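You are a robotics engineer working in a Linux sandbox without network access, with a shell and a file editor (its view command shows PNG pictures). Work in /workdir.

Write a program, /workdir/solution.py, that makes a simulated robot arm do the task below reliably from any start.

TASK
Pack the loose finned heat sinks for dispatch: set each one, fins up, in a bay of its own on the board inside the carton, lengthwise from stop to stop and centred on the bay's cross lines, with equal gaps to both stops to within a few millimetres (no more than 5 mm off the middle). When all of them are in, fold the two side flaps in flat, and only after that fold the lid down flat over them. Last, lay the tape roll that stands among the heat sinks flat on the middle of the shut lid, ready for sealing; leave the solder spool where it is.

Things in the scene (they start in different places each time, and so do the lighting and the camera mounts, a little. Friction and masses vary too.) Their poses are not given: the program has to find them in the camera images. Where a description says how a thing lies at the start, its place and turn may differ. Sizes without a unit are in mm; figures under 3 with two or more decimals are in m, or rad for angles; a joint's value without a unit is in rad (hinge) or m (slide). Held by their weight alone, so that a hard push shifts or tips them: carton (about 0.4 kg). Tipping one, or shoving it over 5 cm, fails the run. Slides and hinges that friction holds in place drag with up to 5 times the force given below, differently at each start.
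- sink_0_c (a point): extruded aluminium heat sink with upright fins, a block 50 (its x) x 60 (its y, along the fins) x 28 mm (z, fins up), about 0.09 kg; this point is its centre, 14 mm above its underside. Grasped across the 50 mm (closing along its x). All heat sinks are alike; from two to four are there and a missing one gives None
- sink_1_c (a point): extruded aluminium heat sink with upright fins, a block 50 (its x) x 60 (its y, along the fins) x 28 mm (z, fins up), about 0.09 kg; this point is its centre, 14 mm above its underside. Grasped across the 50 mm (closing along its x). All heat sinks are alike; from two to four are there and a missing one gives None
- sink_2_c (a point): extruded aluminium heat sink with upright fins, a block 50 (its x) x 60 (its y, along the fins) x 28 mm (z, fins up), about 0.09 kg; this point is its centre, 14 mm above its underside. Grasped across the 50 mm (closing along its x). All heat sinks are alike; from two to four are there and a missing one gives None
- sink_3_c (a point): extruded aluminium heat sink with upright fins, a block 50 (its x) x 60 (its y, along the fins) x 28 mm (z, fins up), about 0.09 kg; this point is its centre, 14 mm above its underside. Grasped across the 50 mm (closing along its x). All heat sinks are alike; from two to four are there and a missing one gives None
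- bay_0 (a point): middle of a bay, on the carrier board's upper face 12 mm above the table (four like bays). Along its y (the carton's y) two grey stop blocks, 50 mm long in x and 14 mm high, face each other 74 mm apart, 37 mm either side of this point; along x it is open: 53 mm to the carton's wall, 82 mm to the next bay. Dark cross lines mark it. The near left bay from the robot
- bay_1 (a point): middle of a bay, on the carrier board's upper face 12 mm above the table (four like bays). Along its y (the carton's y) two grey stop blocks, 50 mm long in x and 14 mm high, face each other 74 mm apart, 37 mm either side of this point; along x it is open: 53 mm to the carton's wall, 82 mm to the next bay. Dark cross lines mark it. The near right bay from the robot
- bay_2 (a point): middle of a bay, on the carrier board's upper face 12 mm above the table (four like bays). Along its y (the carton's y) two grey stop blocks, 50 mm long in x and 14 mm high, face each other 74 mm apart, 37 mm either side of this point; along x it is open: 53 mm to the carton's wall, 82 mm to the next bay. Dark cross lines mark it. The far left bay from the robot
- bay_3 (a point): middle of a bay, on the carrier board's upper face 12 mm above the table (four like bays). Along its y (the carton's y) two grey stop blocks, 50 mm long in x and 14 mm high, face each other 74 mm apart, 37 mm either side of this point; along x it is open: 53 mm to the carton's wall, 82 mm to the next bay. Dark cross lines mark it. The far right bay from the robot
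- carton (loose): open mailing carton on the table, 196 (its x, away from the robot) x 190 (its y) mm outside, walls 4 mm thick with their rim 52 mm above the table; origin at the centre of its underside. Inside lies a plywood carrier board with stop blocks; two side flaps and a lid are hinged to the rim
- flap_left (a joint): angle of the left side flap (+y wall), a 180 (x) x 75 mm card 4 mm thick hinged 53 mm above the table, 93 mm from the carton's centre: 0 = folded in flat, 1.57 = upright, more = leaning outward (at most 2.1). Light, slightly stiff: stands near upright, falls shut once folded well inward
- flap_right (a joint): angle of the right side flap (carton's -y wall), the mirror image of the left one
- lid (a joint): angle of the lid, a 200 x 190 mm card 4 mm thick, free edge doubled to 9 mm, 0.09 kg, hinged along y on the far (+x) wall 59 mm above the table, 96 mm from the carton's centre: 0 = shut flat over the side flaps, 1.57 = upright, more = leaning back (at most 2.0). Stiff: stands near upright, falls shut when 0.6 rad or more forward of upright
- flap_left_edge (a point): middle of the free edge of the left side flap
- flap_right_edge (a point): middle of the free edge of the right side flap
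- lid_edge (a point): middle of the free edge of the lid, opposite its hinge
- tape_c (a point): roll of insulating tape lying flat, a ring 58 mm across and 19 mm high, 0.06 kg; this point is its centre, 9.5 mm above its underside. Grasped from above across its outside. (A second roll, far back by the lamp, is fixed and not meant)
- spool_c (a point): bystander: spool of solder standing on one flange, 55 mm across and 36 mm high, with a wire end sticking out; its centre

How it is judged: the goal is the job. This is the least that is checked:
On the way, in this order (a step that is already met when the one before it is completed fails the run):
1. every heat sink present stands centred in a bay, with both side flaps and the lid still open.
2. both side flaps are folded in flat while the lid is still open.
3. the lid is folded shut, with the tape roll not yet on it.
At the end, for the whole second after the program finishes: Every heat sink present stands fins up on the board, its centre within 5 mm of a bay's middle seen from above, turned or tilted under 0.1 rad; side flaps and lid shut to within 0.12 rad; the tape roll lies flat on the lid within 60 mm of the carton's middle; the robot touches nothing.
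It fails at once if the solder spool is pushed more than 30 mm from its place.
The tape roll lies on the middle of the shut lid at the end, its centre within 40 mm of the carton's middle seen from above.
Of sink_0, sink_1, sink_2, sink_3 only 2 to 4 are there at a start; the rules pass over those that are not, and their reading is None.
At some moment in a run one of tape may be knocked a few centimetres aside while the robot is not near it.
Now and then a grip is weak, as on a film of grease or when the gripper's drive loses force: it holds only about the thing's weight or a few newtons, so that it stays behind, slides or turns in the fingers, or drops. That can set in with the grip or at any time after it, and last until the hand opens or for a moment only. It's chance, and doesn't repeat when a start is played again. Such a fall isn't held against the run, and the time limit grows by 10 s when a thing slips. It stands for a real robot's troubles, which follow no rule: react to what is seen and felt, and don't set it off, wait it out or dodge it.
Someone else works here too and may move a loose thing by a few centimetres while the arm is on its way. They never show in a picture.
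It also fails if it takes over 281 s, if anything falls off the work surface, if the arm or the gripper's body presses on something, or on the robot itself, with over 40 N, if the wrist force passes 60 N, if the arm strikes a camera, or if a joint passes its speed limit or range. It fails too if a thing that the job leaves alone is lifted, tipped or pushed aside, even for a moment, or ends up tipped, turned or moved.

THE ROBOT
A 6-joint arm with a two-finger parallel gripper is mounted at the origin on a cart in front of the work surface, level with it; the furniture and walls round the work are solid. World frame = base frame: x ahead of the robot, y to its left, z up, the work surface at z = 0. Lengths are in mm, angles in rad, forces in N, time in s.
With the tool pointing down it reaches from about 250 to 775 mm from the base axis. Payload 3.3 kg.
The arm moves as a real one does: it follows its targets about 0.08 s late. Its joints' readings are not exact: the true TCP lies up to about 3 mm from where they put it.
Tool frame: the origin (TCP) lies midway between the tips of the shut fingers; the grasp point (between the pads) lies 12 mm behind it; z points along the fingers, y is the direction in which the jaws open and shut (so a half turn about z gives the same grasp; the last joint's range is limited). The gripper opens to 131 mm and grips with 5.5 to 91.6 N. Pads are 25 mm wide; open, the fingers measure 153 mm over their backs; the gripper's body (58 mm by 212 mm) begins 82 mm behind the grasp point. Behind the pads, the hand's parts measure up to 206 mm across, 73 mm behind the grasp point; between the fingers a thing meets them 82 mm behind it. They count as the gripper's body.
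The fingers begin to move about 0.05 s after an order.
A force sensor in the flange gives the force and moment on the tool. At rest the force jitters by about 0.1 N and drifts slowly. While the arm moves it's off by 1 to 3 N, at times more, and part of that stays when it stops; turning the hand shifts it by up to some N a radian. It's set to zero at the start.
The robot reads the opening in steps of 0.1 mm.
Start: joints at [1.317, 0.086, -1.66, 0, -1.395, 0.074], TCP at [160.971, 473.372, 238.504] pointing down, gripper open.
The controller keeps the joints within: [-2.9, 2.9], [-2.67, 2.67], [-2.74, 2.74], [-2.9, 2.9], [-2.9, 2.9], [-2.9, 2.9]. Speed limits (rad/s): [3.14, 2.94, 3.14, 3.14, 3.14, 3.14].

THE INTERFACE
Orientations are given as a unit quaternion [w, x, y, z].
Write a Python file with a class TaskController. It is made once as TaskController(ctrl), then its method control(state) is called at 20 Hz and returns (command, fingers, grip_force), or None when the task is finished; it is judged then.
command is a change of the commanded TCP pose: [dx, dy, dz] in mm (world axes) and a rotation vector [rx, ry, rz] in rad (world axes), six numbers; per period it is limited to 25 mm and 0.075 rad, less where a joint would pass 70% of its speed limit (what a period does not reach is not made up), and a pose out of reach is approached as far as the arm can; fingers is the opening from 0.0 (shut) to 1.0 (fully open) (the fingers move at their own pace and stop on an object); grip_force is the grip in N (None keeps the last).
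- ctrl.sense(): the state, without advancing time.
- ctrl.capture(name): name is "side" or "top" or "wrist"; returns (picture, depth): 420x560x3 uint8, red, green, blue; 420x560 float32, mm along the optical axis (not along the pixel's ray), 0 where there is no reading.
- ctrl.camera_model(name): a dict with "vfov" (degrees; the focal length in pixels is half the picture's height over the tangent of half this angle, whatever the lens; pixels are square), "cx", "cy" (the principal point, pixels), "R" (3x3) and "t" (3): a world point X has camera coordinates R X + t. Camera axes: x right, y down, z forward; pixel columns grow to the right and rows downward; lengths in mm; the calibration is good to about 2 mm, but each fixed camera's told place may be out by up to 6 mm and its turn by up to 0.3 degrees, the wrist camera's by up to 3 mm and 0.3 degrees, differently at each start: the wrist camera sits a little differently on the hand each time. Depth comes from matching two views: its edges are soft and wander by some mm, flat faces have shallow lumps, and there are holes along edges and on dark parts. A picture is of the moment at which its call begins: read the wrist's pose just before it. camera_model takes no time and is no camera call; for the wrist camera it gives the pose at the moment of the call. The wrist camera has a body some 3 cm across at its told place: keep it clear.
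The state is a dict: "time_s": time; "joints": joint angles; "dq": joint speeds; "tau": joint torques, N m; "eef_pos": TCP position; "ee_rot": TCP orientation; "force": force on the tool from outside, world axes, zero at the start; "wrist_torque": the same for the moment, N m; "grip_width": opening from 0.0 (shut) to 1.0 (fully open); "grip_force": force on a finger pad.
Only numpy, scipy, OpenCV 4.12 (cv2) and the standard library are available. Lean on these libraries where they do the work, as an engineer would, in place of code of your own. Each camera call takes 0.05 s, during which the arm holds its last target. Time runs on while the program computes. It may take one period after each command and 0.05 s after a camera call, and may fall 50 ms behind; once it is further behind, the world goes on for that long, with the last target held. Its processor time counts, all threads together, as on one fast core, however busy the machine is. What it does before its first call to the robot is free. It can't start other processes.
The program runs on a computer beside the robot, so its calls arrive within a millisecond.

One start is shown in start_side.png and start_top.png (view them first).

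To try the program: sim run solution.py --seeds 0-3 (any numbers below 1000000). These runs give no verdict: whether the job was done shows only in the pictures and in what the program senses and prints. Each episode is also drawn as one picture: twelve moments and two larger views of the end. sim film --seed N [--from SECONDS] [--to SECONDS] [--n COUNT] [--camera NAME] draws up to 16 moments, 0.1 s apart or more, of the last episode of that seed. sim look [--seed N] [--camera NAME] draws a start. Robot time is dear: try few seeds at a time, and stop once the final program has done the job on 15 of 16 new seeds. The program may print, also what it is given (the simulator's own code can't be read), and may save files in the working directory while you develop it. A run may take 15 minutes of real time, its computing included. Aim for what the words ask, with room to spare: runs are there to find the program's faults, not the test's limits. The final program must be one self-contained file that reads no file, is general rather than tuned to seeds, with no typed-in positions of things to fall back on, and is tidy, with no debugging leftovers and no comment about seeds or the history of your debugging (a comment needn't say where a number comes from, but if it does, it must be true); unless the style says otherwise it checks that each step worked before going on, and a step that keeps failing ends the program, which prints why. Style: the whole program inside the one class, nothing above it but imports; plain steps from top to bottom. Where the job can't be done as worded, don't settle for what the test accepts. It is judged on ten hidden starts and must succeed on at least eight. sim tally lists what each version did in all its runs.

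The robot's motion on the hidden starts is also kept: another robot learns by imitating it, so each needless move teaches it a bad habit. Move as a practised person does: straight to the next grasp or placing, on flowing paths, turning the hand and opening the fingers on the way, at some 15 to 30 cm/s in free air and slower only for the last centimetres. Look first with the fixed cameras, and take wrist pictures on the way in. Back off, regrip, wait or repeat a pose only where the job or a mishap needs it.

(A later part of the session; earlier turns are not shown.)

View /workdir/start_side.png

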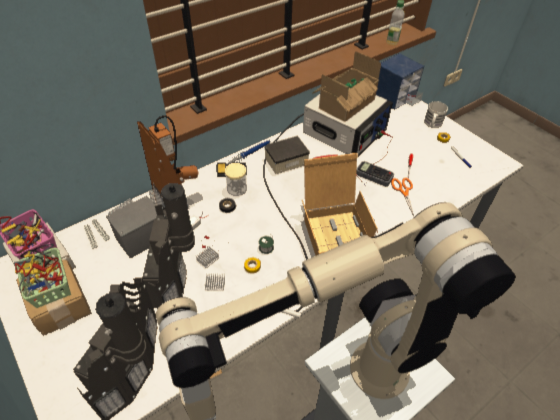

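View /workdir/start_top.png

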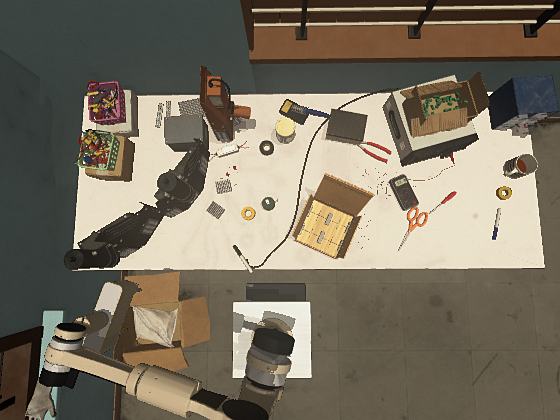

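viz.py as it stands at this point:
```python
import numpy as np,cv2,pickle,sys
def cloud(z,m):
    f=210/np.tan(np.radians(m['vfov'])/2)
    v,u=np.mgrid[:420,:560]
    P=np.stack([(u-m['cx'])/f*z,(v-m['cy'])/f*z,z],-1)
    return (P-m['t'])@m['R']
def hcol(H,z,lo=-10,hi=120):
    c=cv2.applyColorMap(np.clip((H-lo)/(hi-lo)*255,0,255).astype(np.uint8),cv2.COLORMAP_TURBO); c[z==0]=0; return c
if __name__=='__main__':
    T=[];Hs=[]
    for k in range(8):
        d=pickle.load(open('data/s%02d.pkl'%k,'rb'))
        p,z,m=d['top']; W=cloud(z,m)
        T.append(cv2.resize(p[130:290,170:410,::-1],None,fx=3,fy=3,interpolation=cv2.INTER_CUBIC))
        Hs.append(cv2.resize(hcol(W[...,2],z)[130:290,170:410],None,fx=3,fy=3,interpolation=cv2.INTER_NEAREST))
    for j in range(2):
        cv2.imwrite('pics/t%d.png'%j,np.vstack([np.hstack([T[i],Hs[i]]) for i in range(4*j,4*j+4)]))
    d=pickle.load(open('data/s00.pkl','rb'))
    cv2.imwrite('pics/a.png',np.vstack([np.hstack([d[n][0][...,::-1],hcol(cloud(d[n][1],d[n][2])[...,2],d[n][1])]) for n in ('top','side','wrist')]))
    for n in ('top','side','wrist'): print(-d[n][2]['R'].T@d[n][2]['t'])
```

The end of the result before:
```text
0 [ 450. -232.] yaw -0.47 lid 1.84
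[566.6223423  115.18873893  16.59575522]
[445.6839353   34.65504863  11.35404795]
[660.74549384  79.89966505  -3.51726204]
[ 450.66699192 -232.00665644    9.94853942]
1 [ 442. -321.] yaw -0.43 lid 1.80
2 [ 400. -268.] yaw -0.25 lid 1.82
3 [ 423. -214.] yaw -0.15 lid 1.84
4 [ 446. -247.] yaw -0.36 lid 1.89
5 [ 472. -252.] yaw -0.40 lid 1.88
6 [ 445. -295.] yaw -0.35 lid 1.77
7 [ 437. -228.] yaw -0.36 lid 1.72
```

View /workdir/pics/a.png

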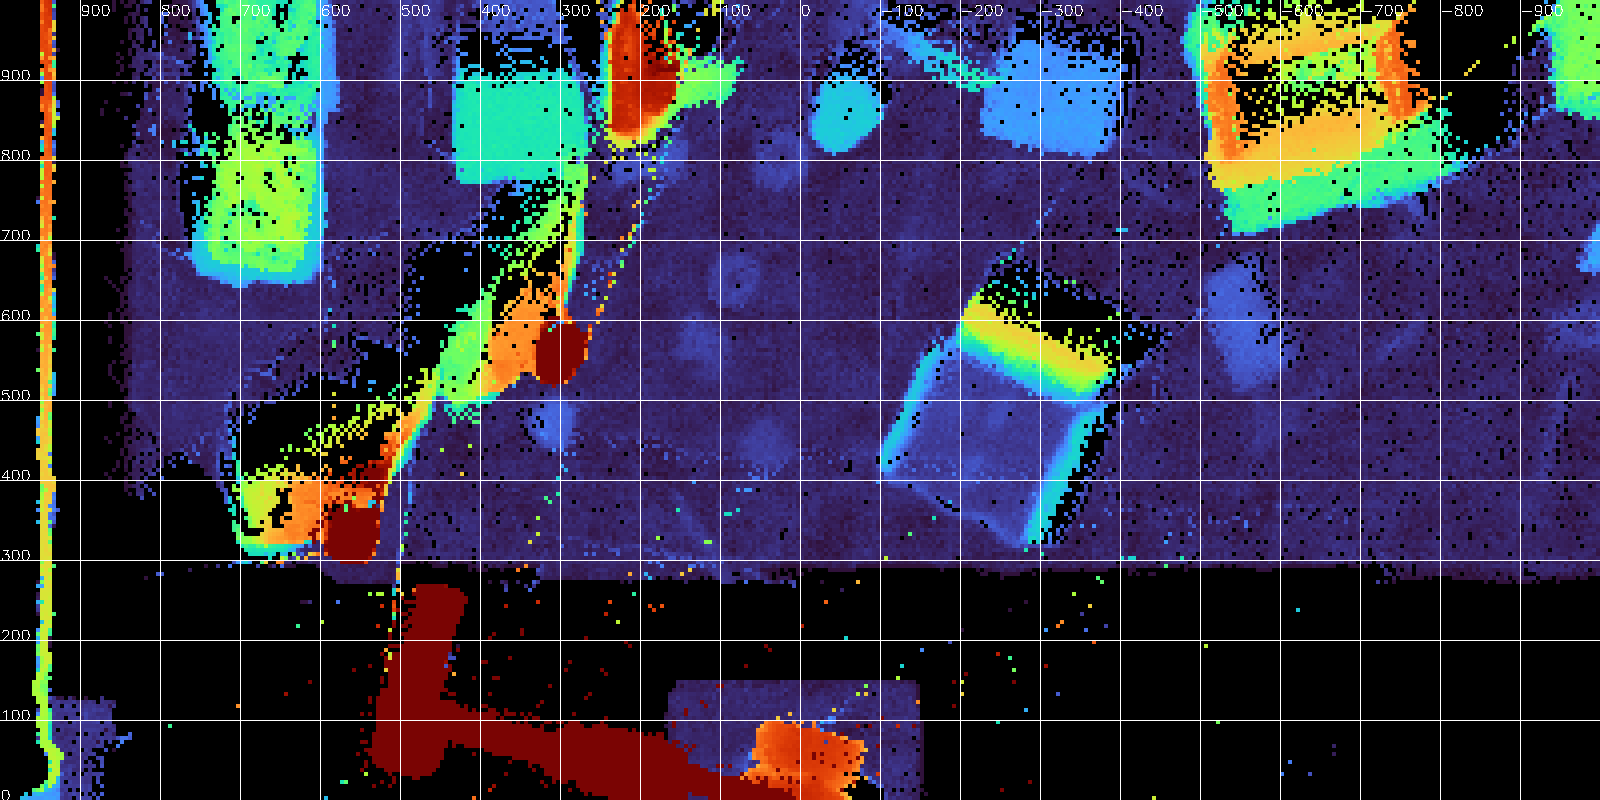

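```bash
cd /workdir; mkdir -p ex; cat > exp.py <<'E'
import numpy as np, pickle, os, time
from scipy.spatial.transform import Rotation as Ro
class TaskController:
    def __init__(s, ctrl):
        s.c=ctrl; s.g=s.run(); s.k=0; s.f=1.0; s.log=[]
    def control(s, st):
        s.st=st; s.log.append((st,getattr(s,'p',None)))
        return next(s.g,None)
    def R(s,yaw,tilt=0): return Ro.from_euler('z',yaw)*Ro.from_euler('x',np.pi+tilt)
    def go(s,p,R,wait=6):
        p=np.array(p,float); d=p-s.p; r=(R*s.r.inv()).as_rotvec()
        n=int(max(np.linalg.norm(d)/200,np.linalg.norm(r)/0.8,.3)*20*1.3); a=0
        for i in range(1,n+1):
            b=(1-np.cos(np.pi*i/n))/2; s.p=s.p+d*(b-a)
            yield np.r_[d*(b-a),r*(b-a)],s.f,30; a=b
        s.r=R
        for i in range(wait): yield np.zeros(6),s.f,30
    def snap(s,cams=('wrist',)):
        d={'state':s.c.sense()}
        for n in cams:
            m=s.c.camera_model(n); p,z=s.c.capture(n); d[n]=(p,z,m)
        pickle.dump(d,open('ex/e%02d.pkl'%s.k,'wb')); print(s.k,s.st['eef_pos'].round(1),s.p.round(1),s.st['joints'].round(2),s.st['grip_width'],s.st['force'].round(1)); s.k+=1
    def run(s):
        s.p=s.st['eef_pos'].copy(); s.r=Ro.from_quat(s.st['ee_rot'],scalar_first=True)
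        s.snap(('top',));s.snap(('top',))
        yield from s.go([400,150,230],s.R(0.3)); s.snap(('wrist','side','top'))
        yield from s.go([445,35,130],s.R(0.3)); s.snap(('wrist','side'))
        s.f=.55
        yield from s.go([445,35,60],s.R(0.3)); s.snap(('wrist','side'))
        yield from s.go([420,-30,170],s.R(-1.2),0); 
        yield from s.go([390,-130,170],s.R(-2.04)); s.snap(('wrist','side','top'))
        s.f=0.38
        yield from s.go([434,-173,150],s.R(-2.04)); s.snap(('wrist','side'))
        yield from s.go([434,-173,70],s.R(-2.04)); s.snap(('wrist','side'))
        s.f=0
        yield from s.go([434,-173,200],s.R(-2.04),10); s.snap(('wrist','side'))
        pickle.dump(s.log,open('ex/log.pkl','wb'))
E
sim run exp.py --seeds 0; cat > v2.py <<'E'
from viz import *
D=[pickle.load(open('ex/e%02d.pkl'%k,'rb')) for k in range(9)]
print(np.corrcoef((D[0]['top'][1]-cv2.blur(D[0]['top'][1],(31,31)))[170:250,200:290].ravel(),(D[1]['top'][1]-cv2.blur(D[1]['top'][1],(31,31)))[170:250,200:290].ravel()), np.std((D[0]['top'][1]-D[1]['top'][1])[170:250,200:290].clip(-20,20)))
rows=[np.hstack([d['wrist'][0][...,::-1],hcol(cloud(*d['wrist'][1:])[...,2],d['wrist'][1],-10,70),d['side'][0][...,::-1]]) for d in D[2:]]
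cv2.imwrite('pics/a.png',np.vstack(rows[:3]));cv2.imwrite('pics/b.png',np.vstack(rows[3:]))
E
python3 v2.py; ls pics
```

View /workdir/pics/a.png

View /workdir/pics/b.png

```text
seed 0: ran (14.0 s)
  peaks (forces smoothed over 0.04 s; joint_speed as a share of its limit): {'wrist_N': 2.67, 'joint_speed': 0.28}
  printed:
    0 [160.9 473.2 238.1] [160.9 473.2 238.1] [ 1.32  0.09 -1.66  0.   -1.4   0.07] 0.9998932764140877 [0. 0. 0.]
    1 [160.9 473.2 238.1] [160.9 473.2 238.1] [ 1.32  0.09 -1.66  0.   -1.4   0.07] 0.9998932764140877 [0. 0. 0.]
    2 [399.9 150.1 230.4] [400. 150. 230.] [ 0.45 -0.1  -1.86  0.   -1.38  0.15] 0.9998932764140877 [ 3.1 -2.8 -0.2]
    3 [445.2  34.8 130. ] [445.  35. 130.] [ 0.16  0.04 -1.95  0.   -1.15 -0.14] 0.9998932764140877 [ 3.4 -2.2 -0.1]
    4 [443.5  34.5  59. ] [445.  35.  60.] [ 0.16  0.13 -2.03  0.   -0.99 -0.14] 0.5503735325506938 [ 3.3 -2.6  0. ]
    5 [ 390.5 -130.   171. ] [ 390. -130.  170.] [-0.23 -0.1  -1.99 -0.   -1.25  1.81] 0.5503735325506938 [-2.3 -8.9 -0. ]
    6 [ 432.2 -172.6  149.4] [ 434. -173.  150.] [-0.3   0.07 -1.88 -0.   -1.2   1.74] 0.3803628601921025 [-2.4 -9.3  0.3]
    7 [ 435.  -173.4   71.6] [ 434. -173.   70.] [-0.3   0.16 -1.96 -0.   -1.02  1.74] 0.3803628601921025 [-2.4 -9.  -0.2]
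    8 [ 433.4 -173.   199.8] [ 434. -173.  200.] [-0.3   0.02 -1.81 -0.   -1.31  1.74] 0.00384204909284952 [-2.2 -8.8 -0.3]
seed 0 drawn, picture: /workdir/pics/film_9_0.png
1 run
[[1.         0.08908659]
 [0.08908659 1.        ]] 5.640436
a.png
b.png
film_9_0.png
t0.png
t1.png
```

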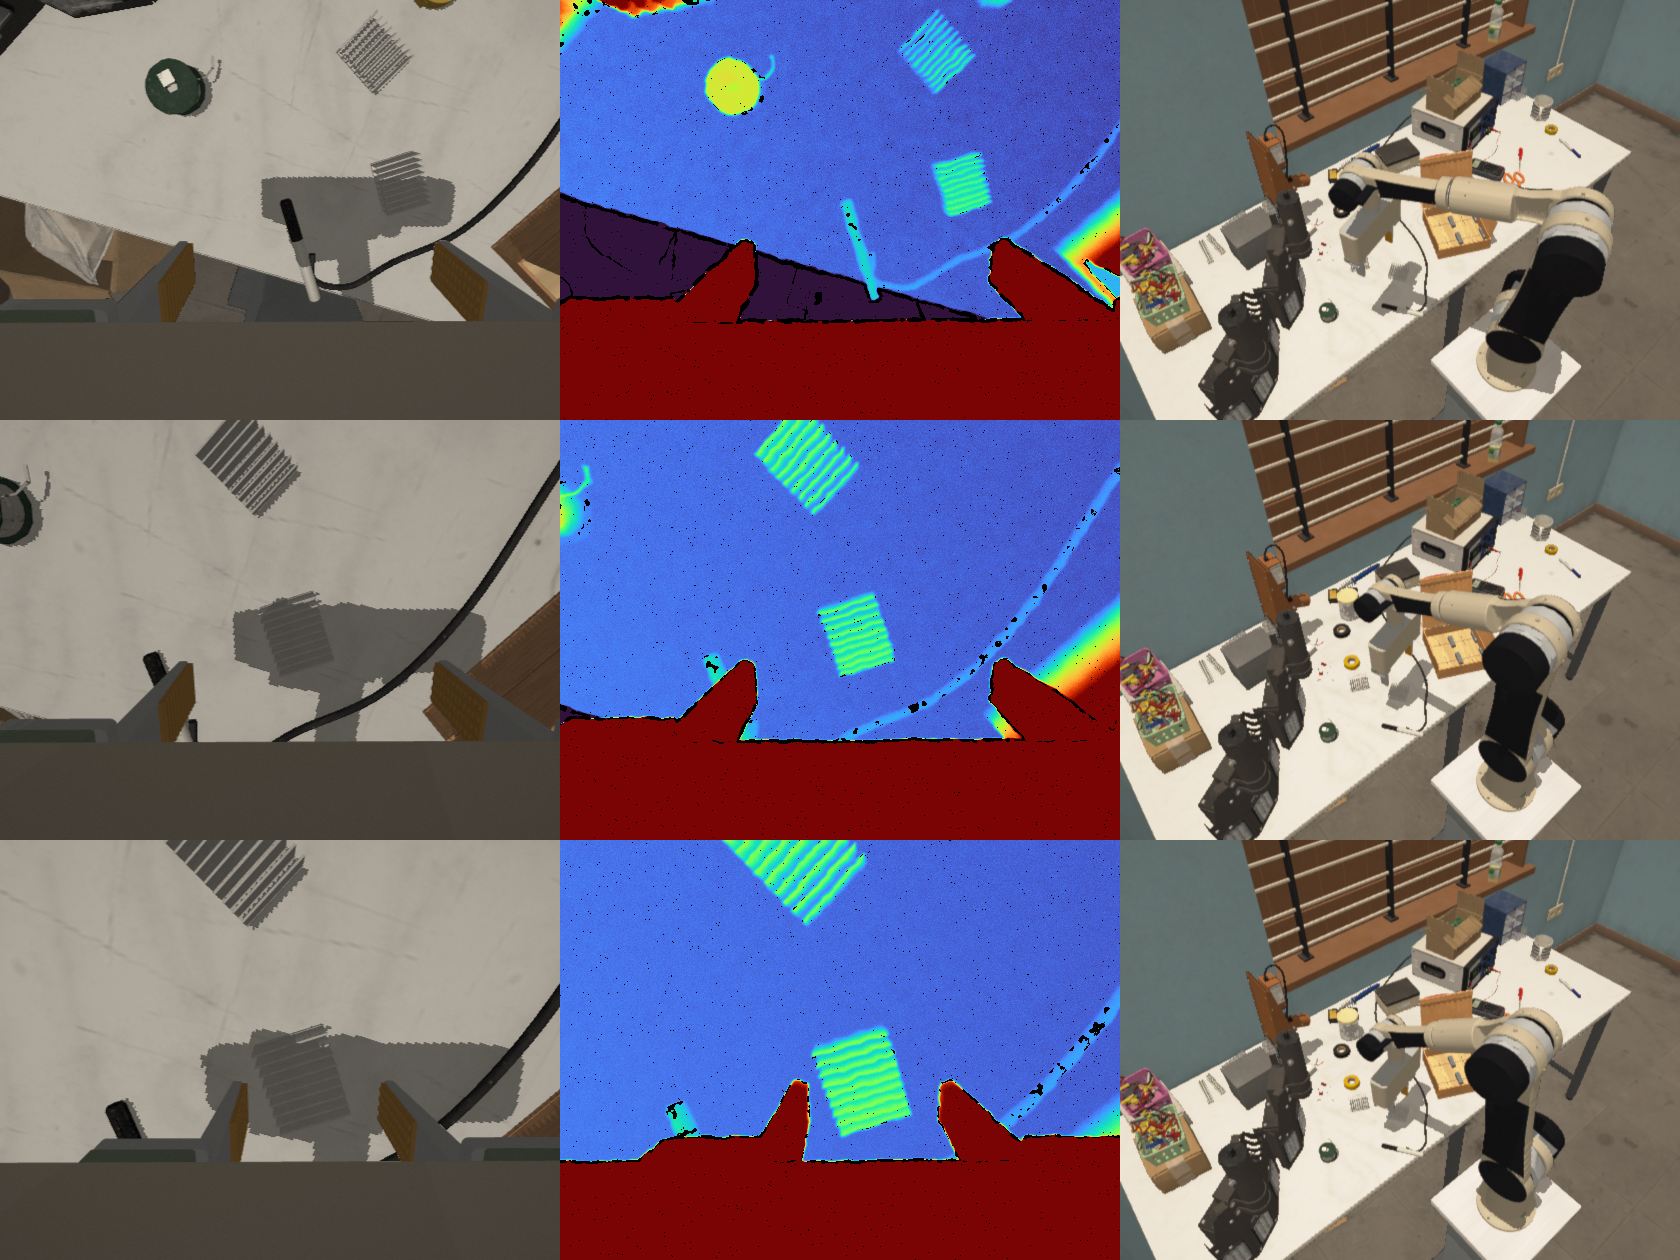

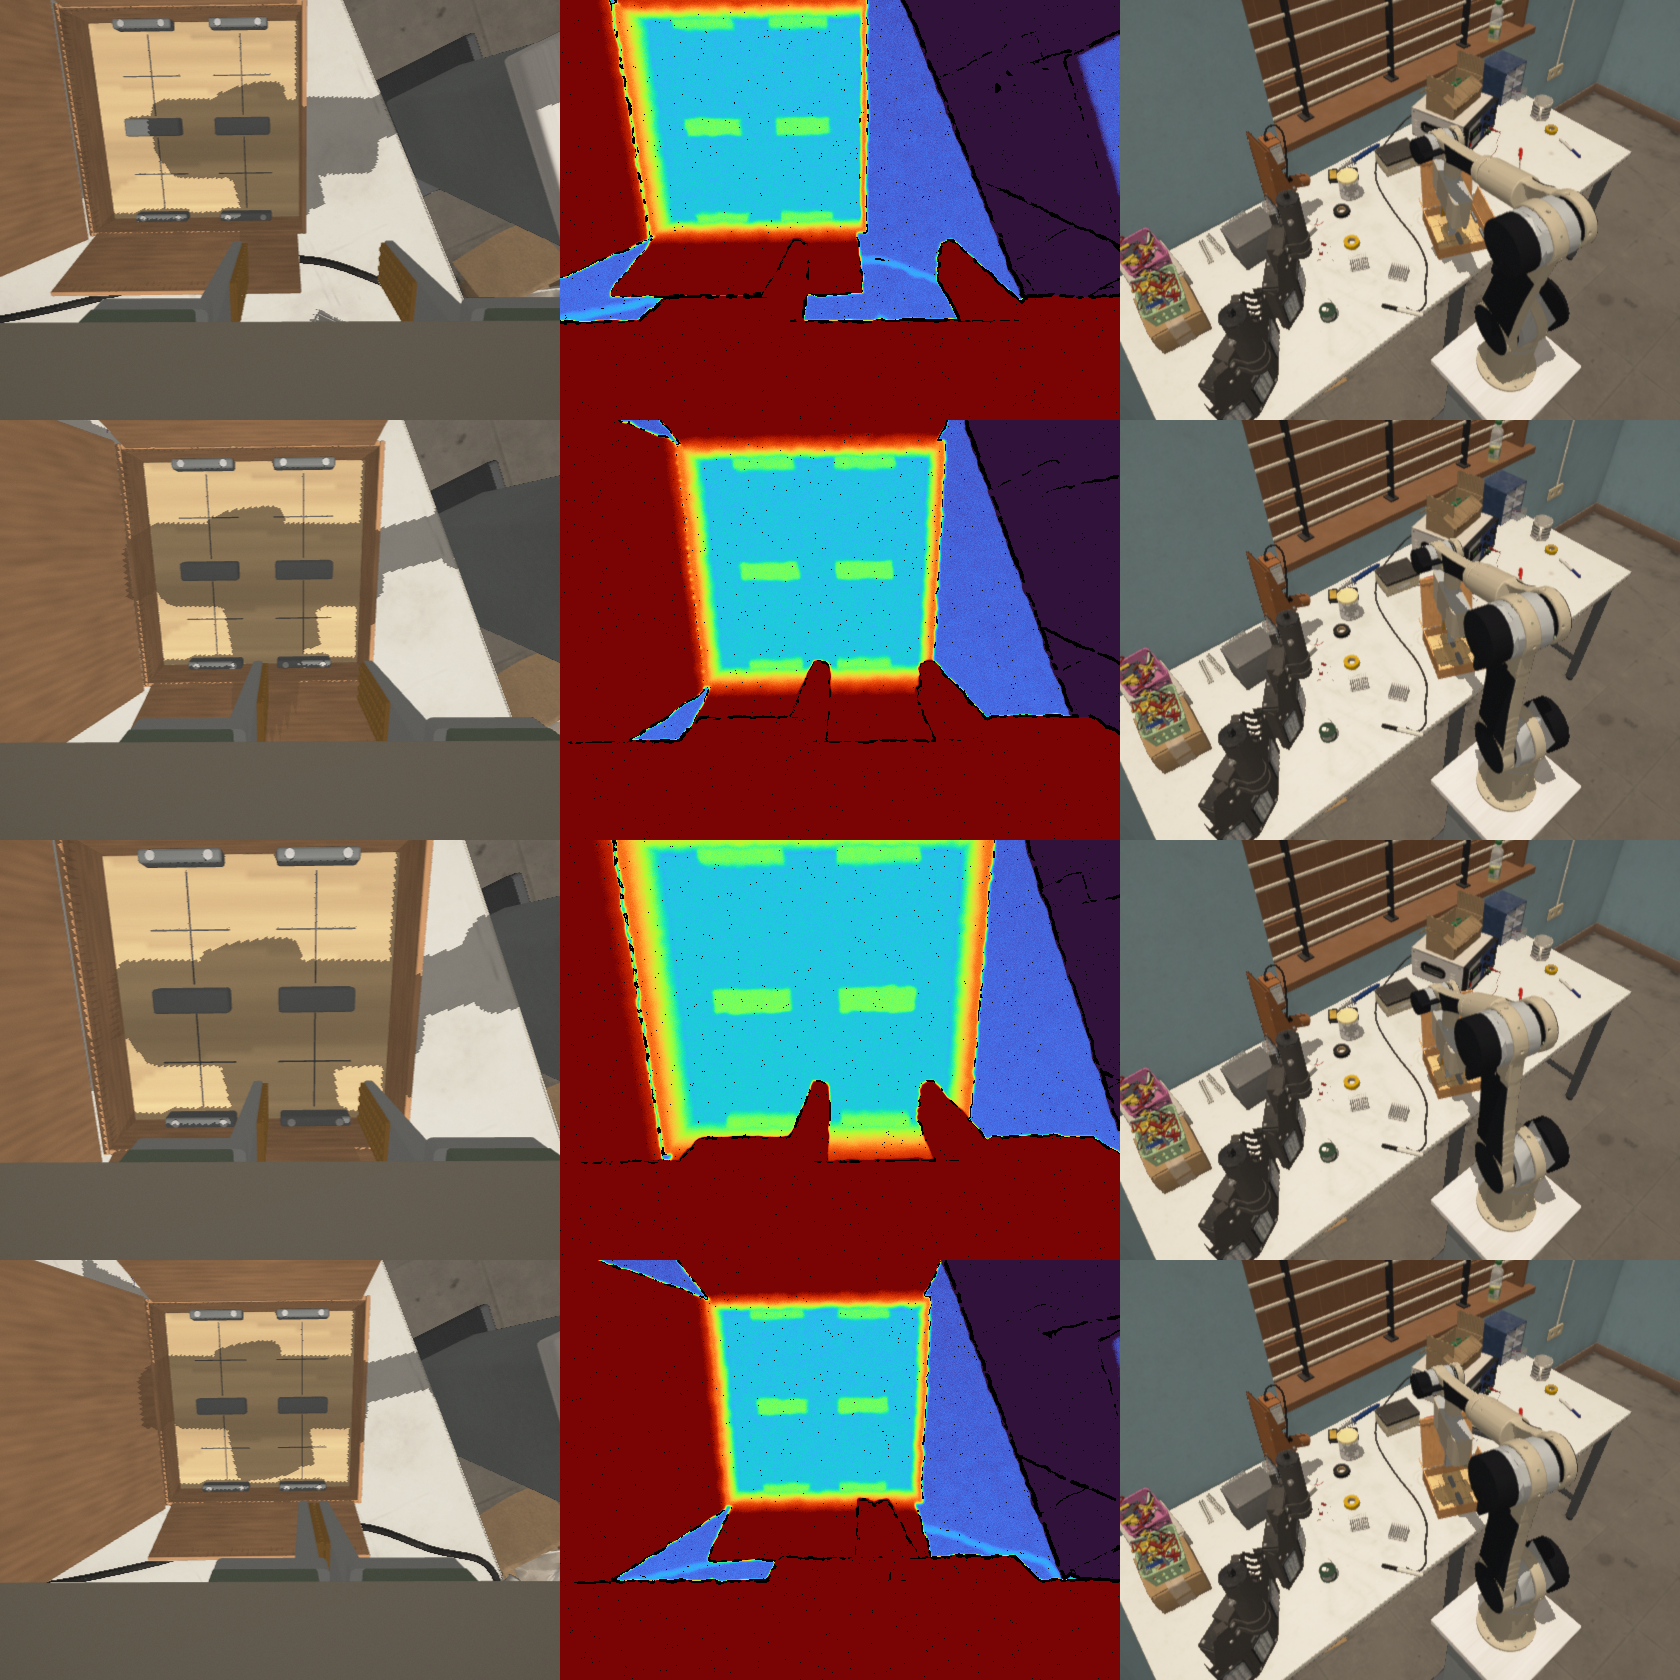

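```bash
cd /workdir; cat > v3.py <<'E'
from viz import *
from scipy.spatial.transform import Rotation as Ro
D=[pickle.load(open('ex/e%02d.pkl'%k,'rb')) for k in range(9)]
def ortho(d,c,yaw,z,half,s):
    p,dep,m=d['wrist']; f=210/np.tan(np.radians(m['vfov'])/2)
    a=np.arange(-half,half,s); X,Y=np.meshgrid(a,-a); C,S=np.cos(yaw),np.sin(yaw)
    P=np.stack([c[0]+C*X-S*Y,c[1]+S*X+C*Y,X*0+z],-1)@m['R'].T+m['t']
    u=(P[...,0]/P[...,2]*f+m['cx']).astype('f4');v=(P[...,1]/P[...,2]*f+m['cy']).astype('f4')
    im=cv2.remap(p[...,::-1],u,v,1); H=cv2.remap(cloud(dep,m)[...,2].astype('f4'),u,v,0)
    return im,hcol(H,H<300,-5,40)
for k in (2,3,4):
    W=cloud(*D[k]['wrist'][1:]); ok=(D[k]['wrist'][1]>0)
    for c in ((445,35),(566,115)):
        n=ok&(np.hypot(W[...,0]-c[0],W[...,1]-c[1])<50)
        print(k,np.median(W[n&(W[...,2]<6)][:,2]),cv2.minAreaRect(W[n&(W[...,2]>12)&(W[...,2]<35)][:,:2].astype('f4')),np.percentile(W[n&(W[...,2]>12)&(W[...,2]<35)][:,2],[10,50,90,99]))
a=np.hstack(ortho(D[4],(445,35),0,28,60,.2));a[:,:600]=np.clip(a[:,:600]*2.,0,255)
b=np.hstack(ortho(D[7],(450,-232),-.47,12,120,.4))
im=np.full((600,1200,3),255,np.uint8)
for k,col in ((7,(255,0,0)),(3,(0,0,255))):
    st=D[k]['state'];R=Ro.from_quat(st['ee_rot'],scalar_first=True).as_matrix()
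    T=(cloud(*D[k]['wrist'][1:])-st['eef_pos'])@R; T=T[(D[k]['wrist'][1]>0)&(T[...,2]<5)&(abs(T[...,0])<40)]
    for t in T: 
        cv2.circle(im,(int(450+3.5*t[1]),int(550+3.5*t[2])),0,col); cv2.circle(im,(int(1020+3.5*t[0]),int(550+3.5*t[2])),0,col)
for v in range(-120,121,20): cv2.line(im,(int(450+3.5*v),0),(int(450+3.5*v),600),(200,200,200))
for v in range(-140,1,20): cv2.line(im,(0,int(550+3.5*v)),(1200,int(550+3.5*v)),(200,200,200))
cv2.imwrite('pics/a.png',np.vstack([a,b,im]))
W=cloud(*D[7]['wrist'][1:]); msk=((W[...,2]>20)&(W[...,2]<30)).astype('u1'); msk=cv2.morphologyEx(cv2.morphologyEx(msk,cv2.MORPH_CLOSE,np.ones((3,3))),cv2.MORPH_OPEN,np.ones((9,9)))
n,l=cv2.connectedComponents(msk)
for i in range(1,n): P=W[(l==i)&(W[...,2]<30)];print(cv2.minAreaRect(P[:,:2].astype('f4')),np.median(P[:,2]))
L=pickle.load(open('ex/log.pkl','rb'))
for s,p in L[1:110:3]: print(round(s['time_s'],2),s['eef_pos'].round(1),p.round(1),s['force'].round(1),round(s['grip_width'],2))
print([round(s['grip_width'],2) for s,p in L[-30:]])
E
python3 v3.py
```

View /workdir/pics/a.png

```text
2 -1.6525685056808228 ((434.0358581542969, 31.60207748413086), (65.16714477539062, 54.357933044433594), 34.18622589111328) [13.75331955 18.33471142 21.99290454 23.60938802]
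2 -1.6360169306606185 ((557.3424682617188, 110.7634506225586), (60.79179000854492, 52.569828033447266), 62.370880126953125) [12.77706432 15.92368027 19.33769445 21.10145471]
3 -0.2963107213176248 ((434.8898620605469, 33.71009826660156), (65.12071990966797, 52.76228713989258), 34.990028381347656) [14.43143578 20.10026267 24.59300327 26.04049052]
3 -0.1482435545923972 ((559.2625122070312, 114.94720458984375), (64.86823272705078, 53.32823944091797), 62.53696060180664) [13.45311971 20.00106622 24.94627681 26.54532788]
4 0.06505557825232104 ((433.3087463378906, 33.54161071777344), (80.40898895263672, 77.43952941894531), 65.7792739868164) [15.57559676 21.74965623 26.22922358 27.64471613]
4 0.24529772498134148 ((560.3154296875, 113.59861755371094), (64.97602844238281, 53.93183517456055), 61.72589111328125) [13.90244445 20.86762556 26.41975221 27.98177796]
((361.1682434082031, -287.3549499511719), (10.83797550201416, 67.39328002929688), 63.62103271484375) 24.961070885790924
((323.16876220703125, -273.5164489746094), (2.6434152126312256, 11.126190185546875), 49.52726745605469) 24.896492265379347
((442.4007568359375, -327.3116149902344), (10.432075500488281, 52.904815673828125), 63.483551025390625) 24.962948131615164
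((506.2666931152344, -317.26678466796875), (7.251193046569824, 1.730175495147705), 60.13877868652344) 24.84736818575591
((406.246826171875, -212.90792846679688), (17.514738082885742, 50.311336517333984), 61.733009338378906) 25.639697147315573
((481.200927734375, -248.88583374023438), (16.411096572875977, 51.76156997680664), 63.188743591308594) 25.708858867067555
((530.8047485351562, -267.6041259765625), (7.0091753005981445, 1.9599179029464722), 63.18700408935547) 24.93470486088585
((534.7224731445312, -258.57769775390625), (9.84095287322998, 2.7012314796447754), 61.00558853149414) 24.604344704910766
((542.746337890625, -242.82310485839844), (7.914016246795654, 1.8103197813034058), 62.31373977661133) 24.692700315908926
((519.6727905273438, -171.72296142578125), (11.078408241271973, 50.11941146850586), 63.25252914428711) 25.84639286201017
((444.7482604980469, -135.1419219970703), (11.400647163391113, 50.871795654296875), 64.02050018310547) 25.751457592895274
0.15 [160.9 473.2 238.1] [161.1 472.9 238.1] [-0.   0.1 -0.1] 1.0
0.3 [161.7 472.8 239. ] [164.4 468.5 238. ] [-0.9  0.4  0.4] 1.0
0.45 [167.1 465.3 239.3] [171.4 458.9 237.7] [-0.1  0.7  0.6] 1.0
0.6 [176.5 451.8 238.3] [182.  444.6 237.4] [-0.9  0.2 -0.1] 1.0
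0.75 [189.3 434.8 237.8] [195.9 425.8 236.9] [-1.5 -0.4  0.8] 1.0
0.9 [204.8 413.9 237.2] [212.5 403.4 236.3] [-0.3 -0.3 -0.4] 1.0
1.05 [222.6 389.7 236.7] [231.4 377.9 235.7] [0.7 0.3 0.2] 1.0
1.2 [242.3 363.  236. ] [251.8 350.3 235. ] [ 2.2  1.  -0.7] 1.0
1.35 [263.3 334.7 235.4] [273.2 321.3 234.3] [ 0.9  0.6 -1.8] 1.0
1.5 [284.9 305.5 234.7] [294.9 292.1 233.6] [ 2.2  0.6 -0.2] 1.0
1.65 [306.3 276.5 234. ] [316.  263.5 232.8] [2.6 0.1 1. ] 1.0
1.8 [326.7 248.3 233.3] [336.  236.5 232.2] [ 1.5 -1.  -0.5] 1.0
1.95 [345.5 222.3 233.1] [354.2 211.9 231.5] [ 4.5 -1.5 -0.7] 1.0
2.1 [360.8 198.3 231.9] [369.9 190.6 231. ] [ 2.5 -2.1  0.5] 1.0
2.25 [374.8 179.  231.2] [382.8 173.3 230.6] [ 3.5 -2.3  0.7] 1.0
2.4 [386.2 164.3 230.9] [392.2 160.5 230.3] [ 3.1 -2.5 -0.8] 1.0
2.55 [395.  155.1 230.7] [398.  152.6 230.1] [ 3.4 -2.6 -0.1] 1.0
2.7 [399.2 150.5 230.3] [400. 150. 230.] [ 3.3 -2.3 -0.6] 1.0
2.85 [399.8 150.1 230.3] [400. 150. 230.] [ 2.9 -2.6 -0.3] 1.0
3.0 [399.9 150.1 230.4] [400. 150. 230.] [ 3.1 -2.8 -0.2] 1.0
3.3 [401.9 149.3 230.1] [402.5 143.7 224.6] [ 2.5 -1.8 -0. ] 1.0
3.45 [408.1 137.4 220.5] [409.3 126.3 209.4] [ 2.6 -1.5  2. ] 1.0
3.6 [415.6 114.4 199.9] [419.  101.5 187.8] [ 2.1 -2.  -1.1] 1.0
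3.75 [425.9  87.6 176.8] [429.5  74.7 164.5] [ 3.3 -2.4 -0.4] 1.0
3.9 [435.5  61.8 154.3] [438.4  51.8 144.6] [ 3.7 -3.5 -1.5] 1.0
4.05 [442.5  42.8 137.5] [443.9  37.8 132.4] [ 3.7 -3.2 -0.6] 1.0
4.2 [445.1  34.9 130.2] [445.  35. 130.] [ 3.6 -3.1 -0.3] 1.0
4.35 [445.2  34.8 130. ] [445.  35. 130.] [ 3.4 -2.5  0. ] 1.0
4.6 [445.1  34.7 129.8] [445.   35.  127.9] [ 3.4 -2.1  0.2] 1.0
4.75 [447.7  35.2 119.9] [445.   35.  101.1] [ 3.1 -3.7  3.2] 0.81
4.9 [446.4  34.9  85. ] [445.   35.   68.2] [ 4.  -3.4 -0.1] 0.58
5.05 [443.3  34.4  60.2] [445.  35.  60.] [ 3.  -2.9 -2.2] 0.55
5.2 [443.5  34.5  59. ] [445.  35.  60.] [ 2.9 -2.7 -0.1] 0.55
5.45 [443.5  34.5  59. ] [445.   34.9  60.1] [ 3.1 -2.6  0.3] 0.55
5.6 [444.3  34.6  60. ] [444.6  33.9  61.9] [ 2.8 -2.6 -0. ] 0.55
5.75 [445.3  34.7  63.7] [443.7  31.6  65.7] [ 3.6 -2.9  0.1] 0.55
5.9 [444.1  32.5  68.7] [442.4  28.3  71.4] [ 3.4 -4.1  0.3] 0.55
[0.38, 0.38, 0.38, 0.38, 0.38, 0.34, 0.27, 0.19, 0.1, 0.04, 0.01, 0.0, 0.0, 0.0, 0.0, 0.0, 0.0, 0.0, 0.0, 0.0, 0.0, 0.0, 0.0, 0.0, 0.0, 0.0, 0.0, 0.0, 0.0, 0.0]
```

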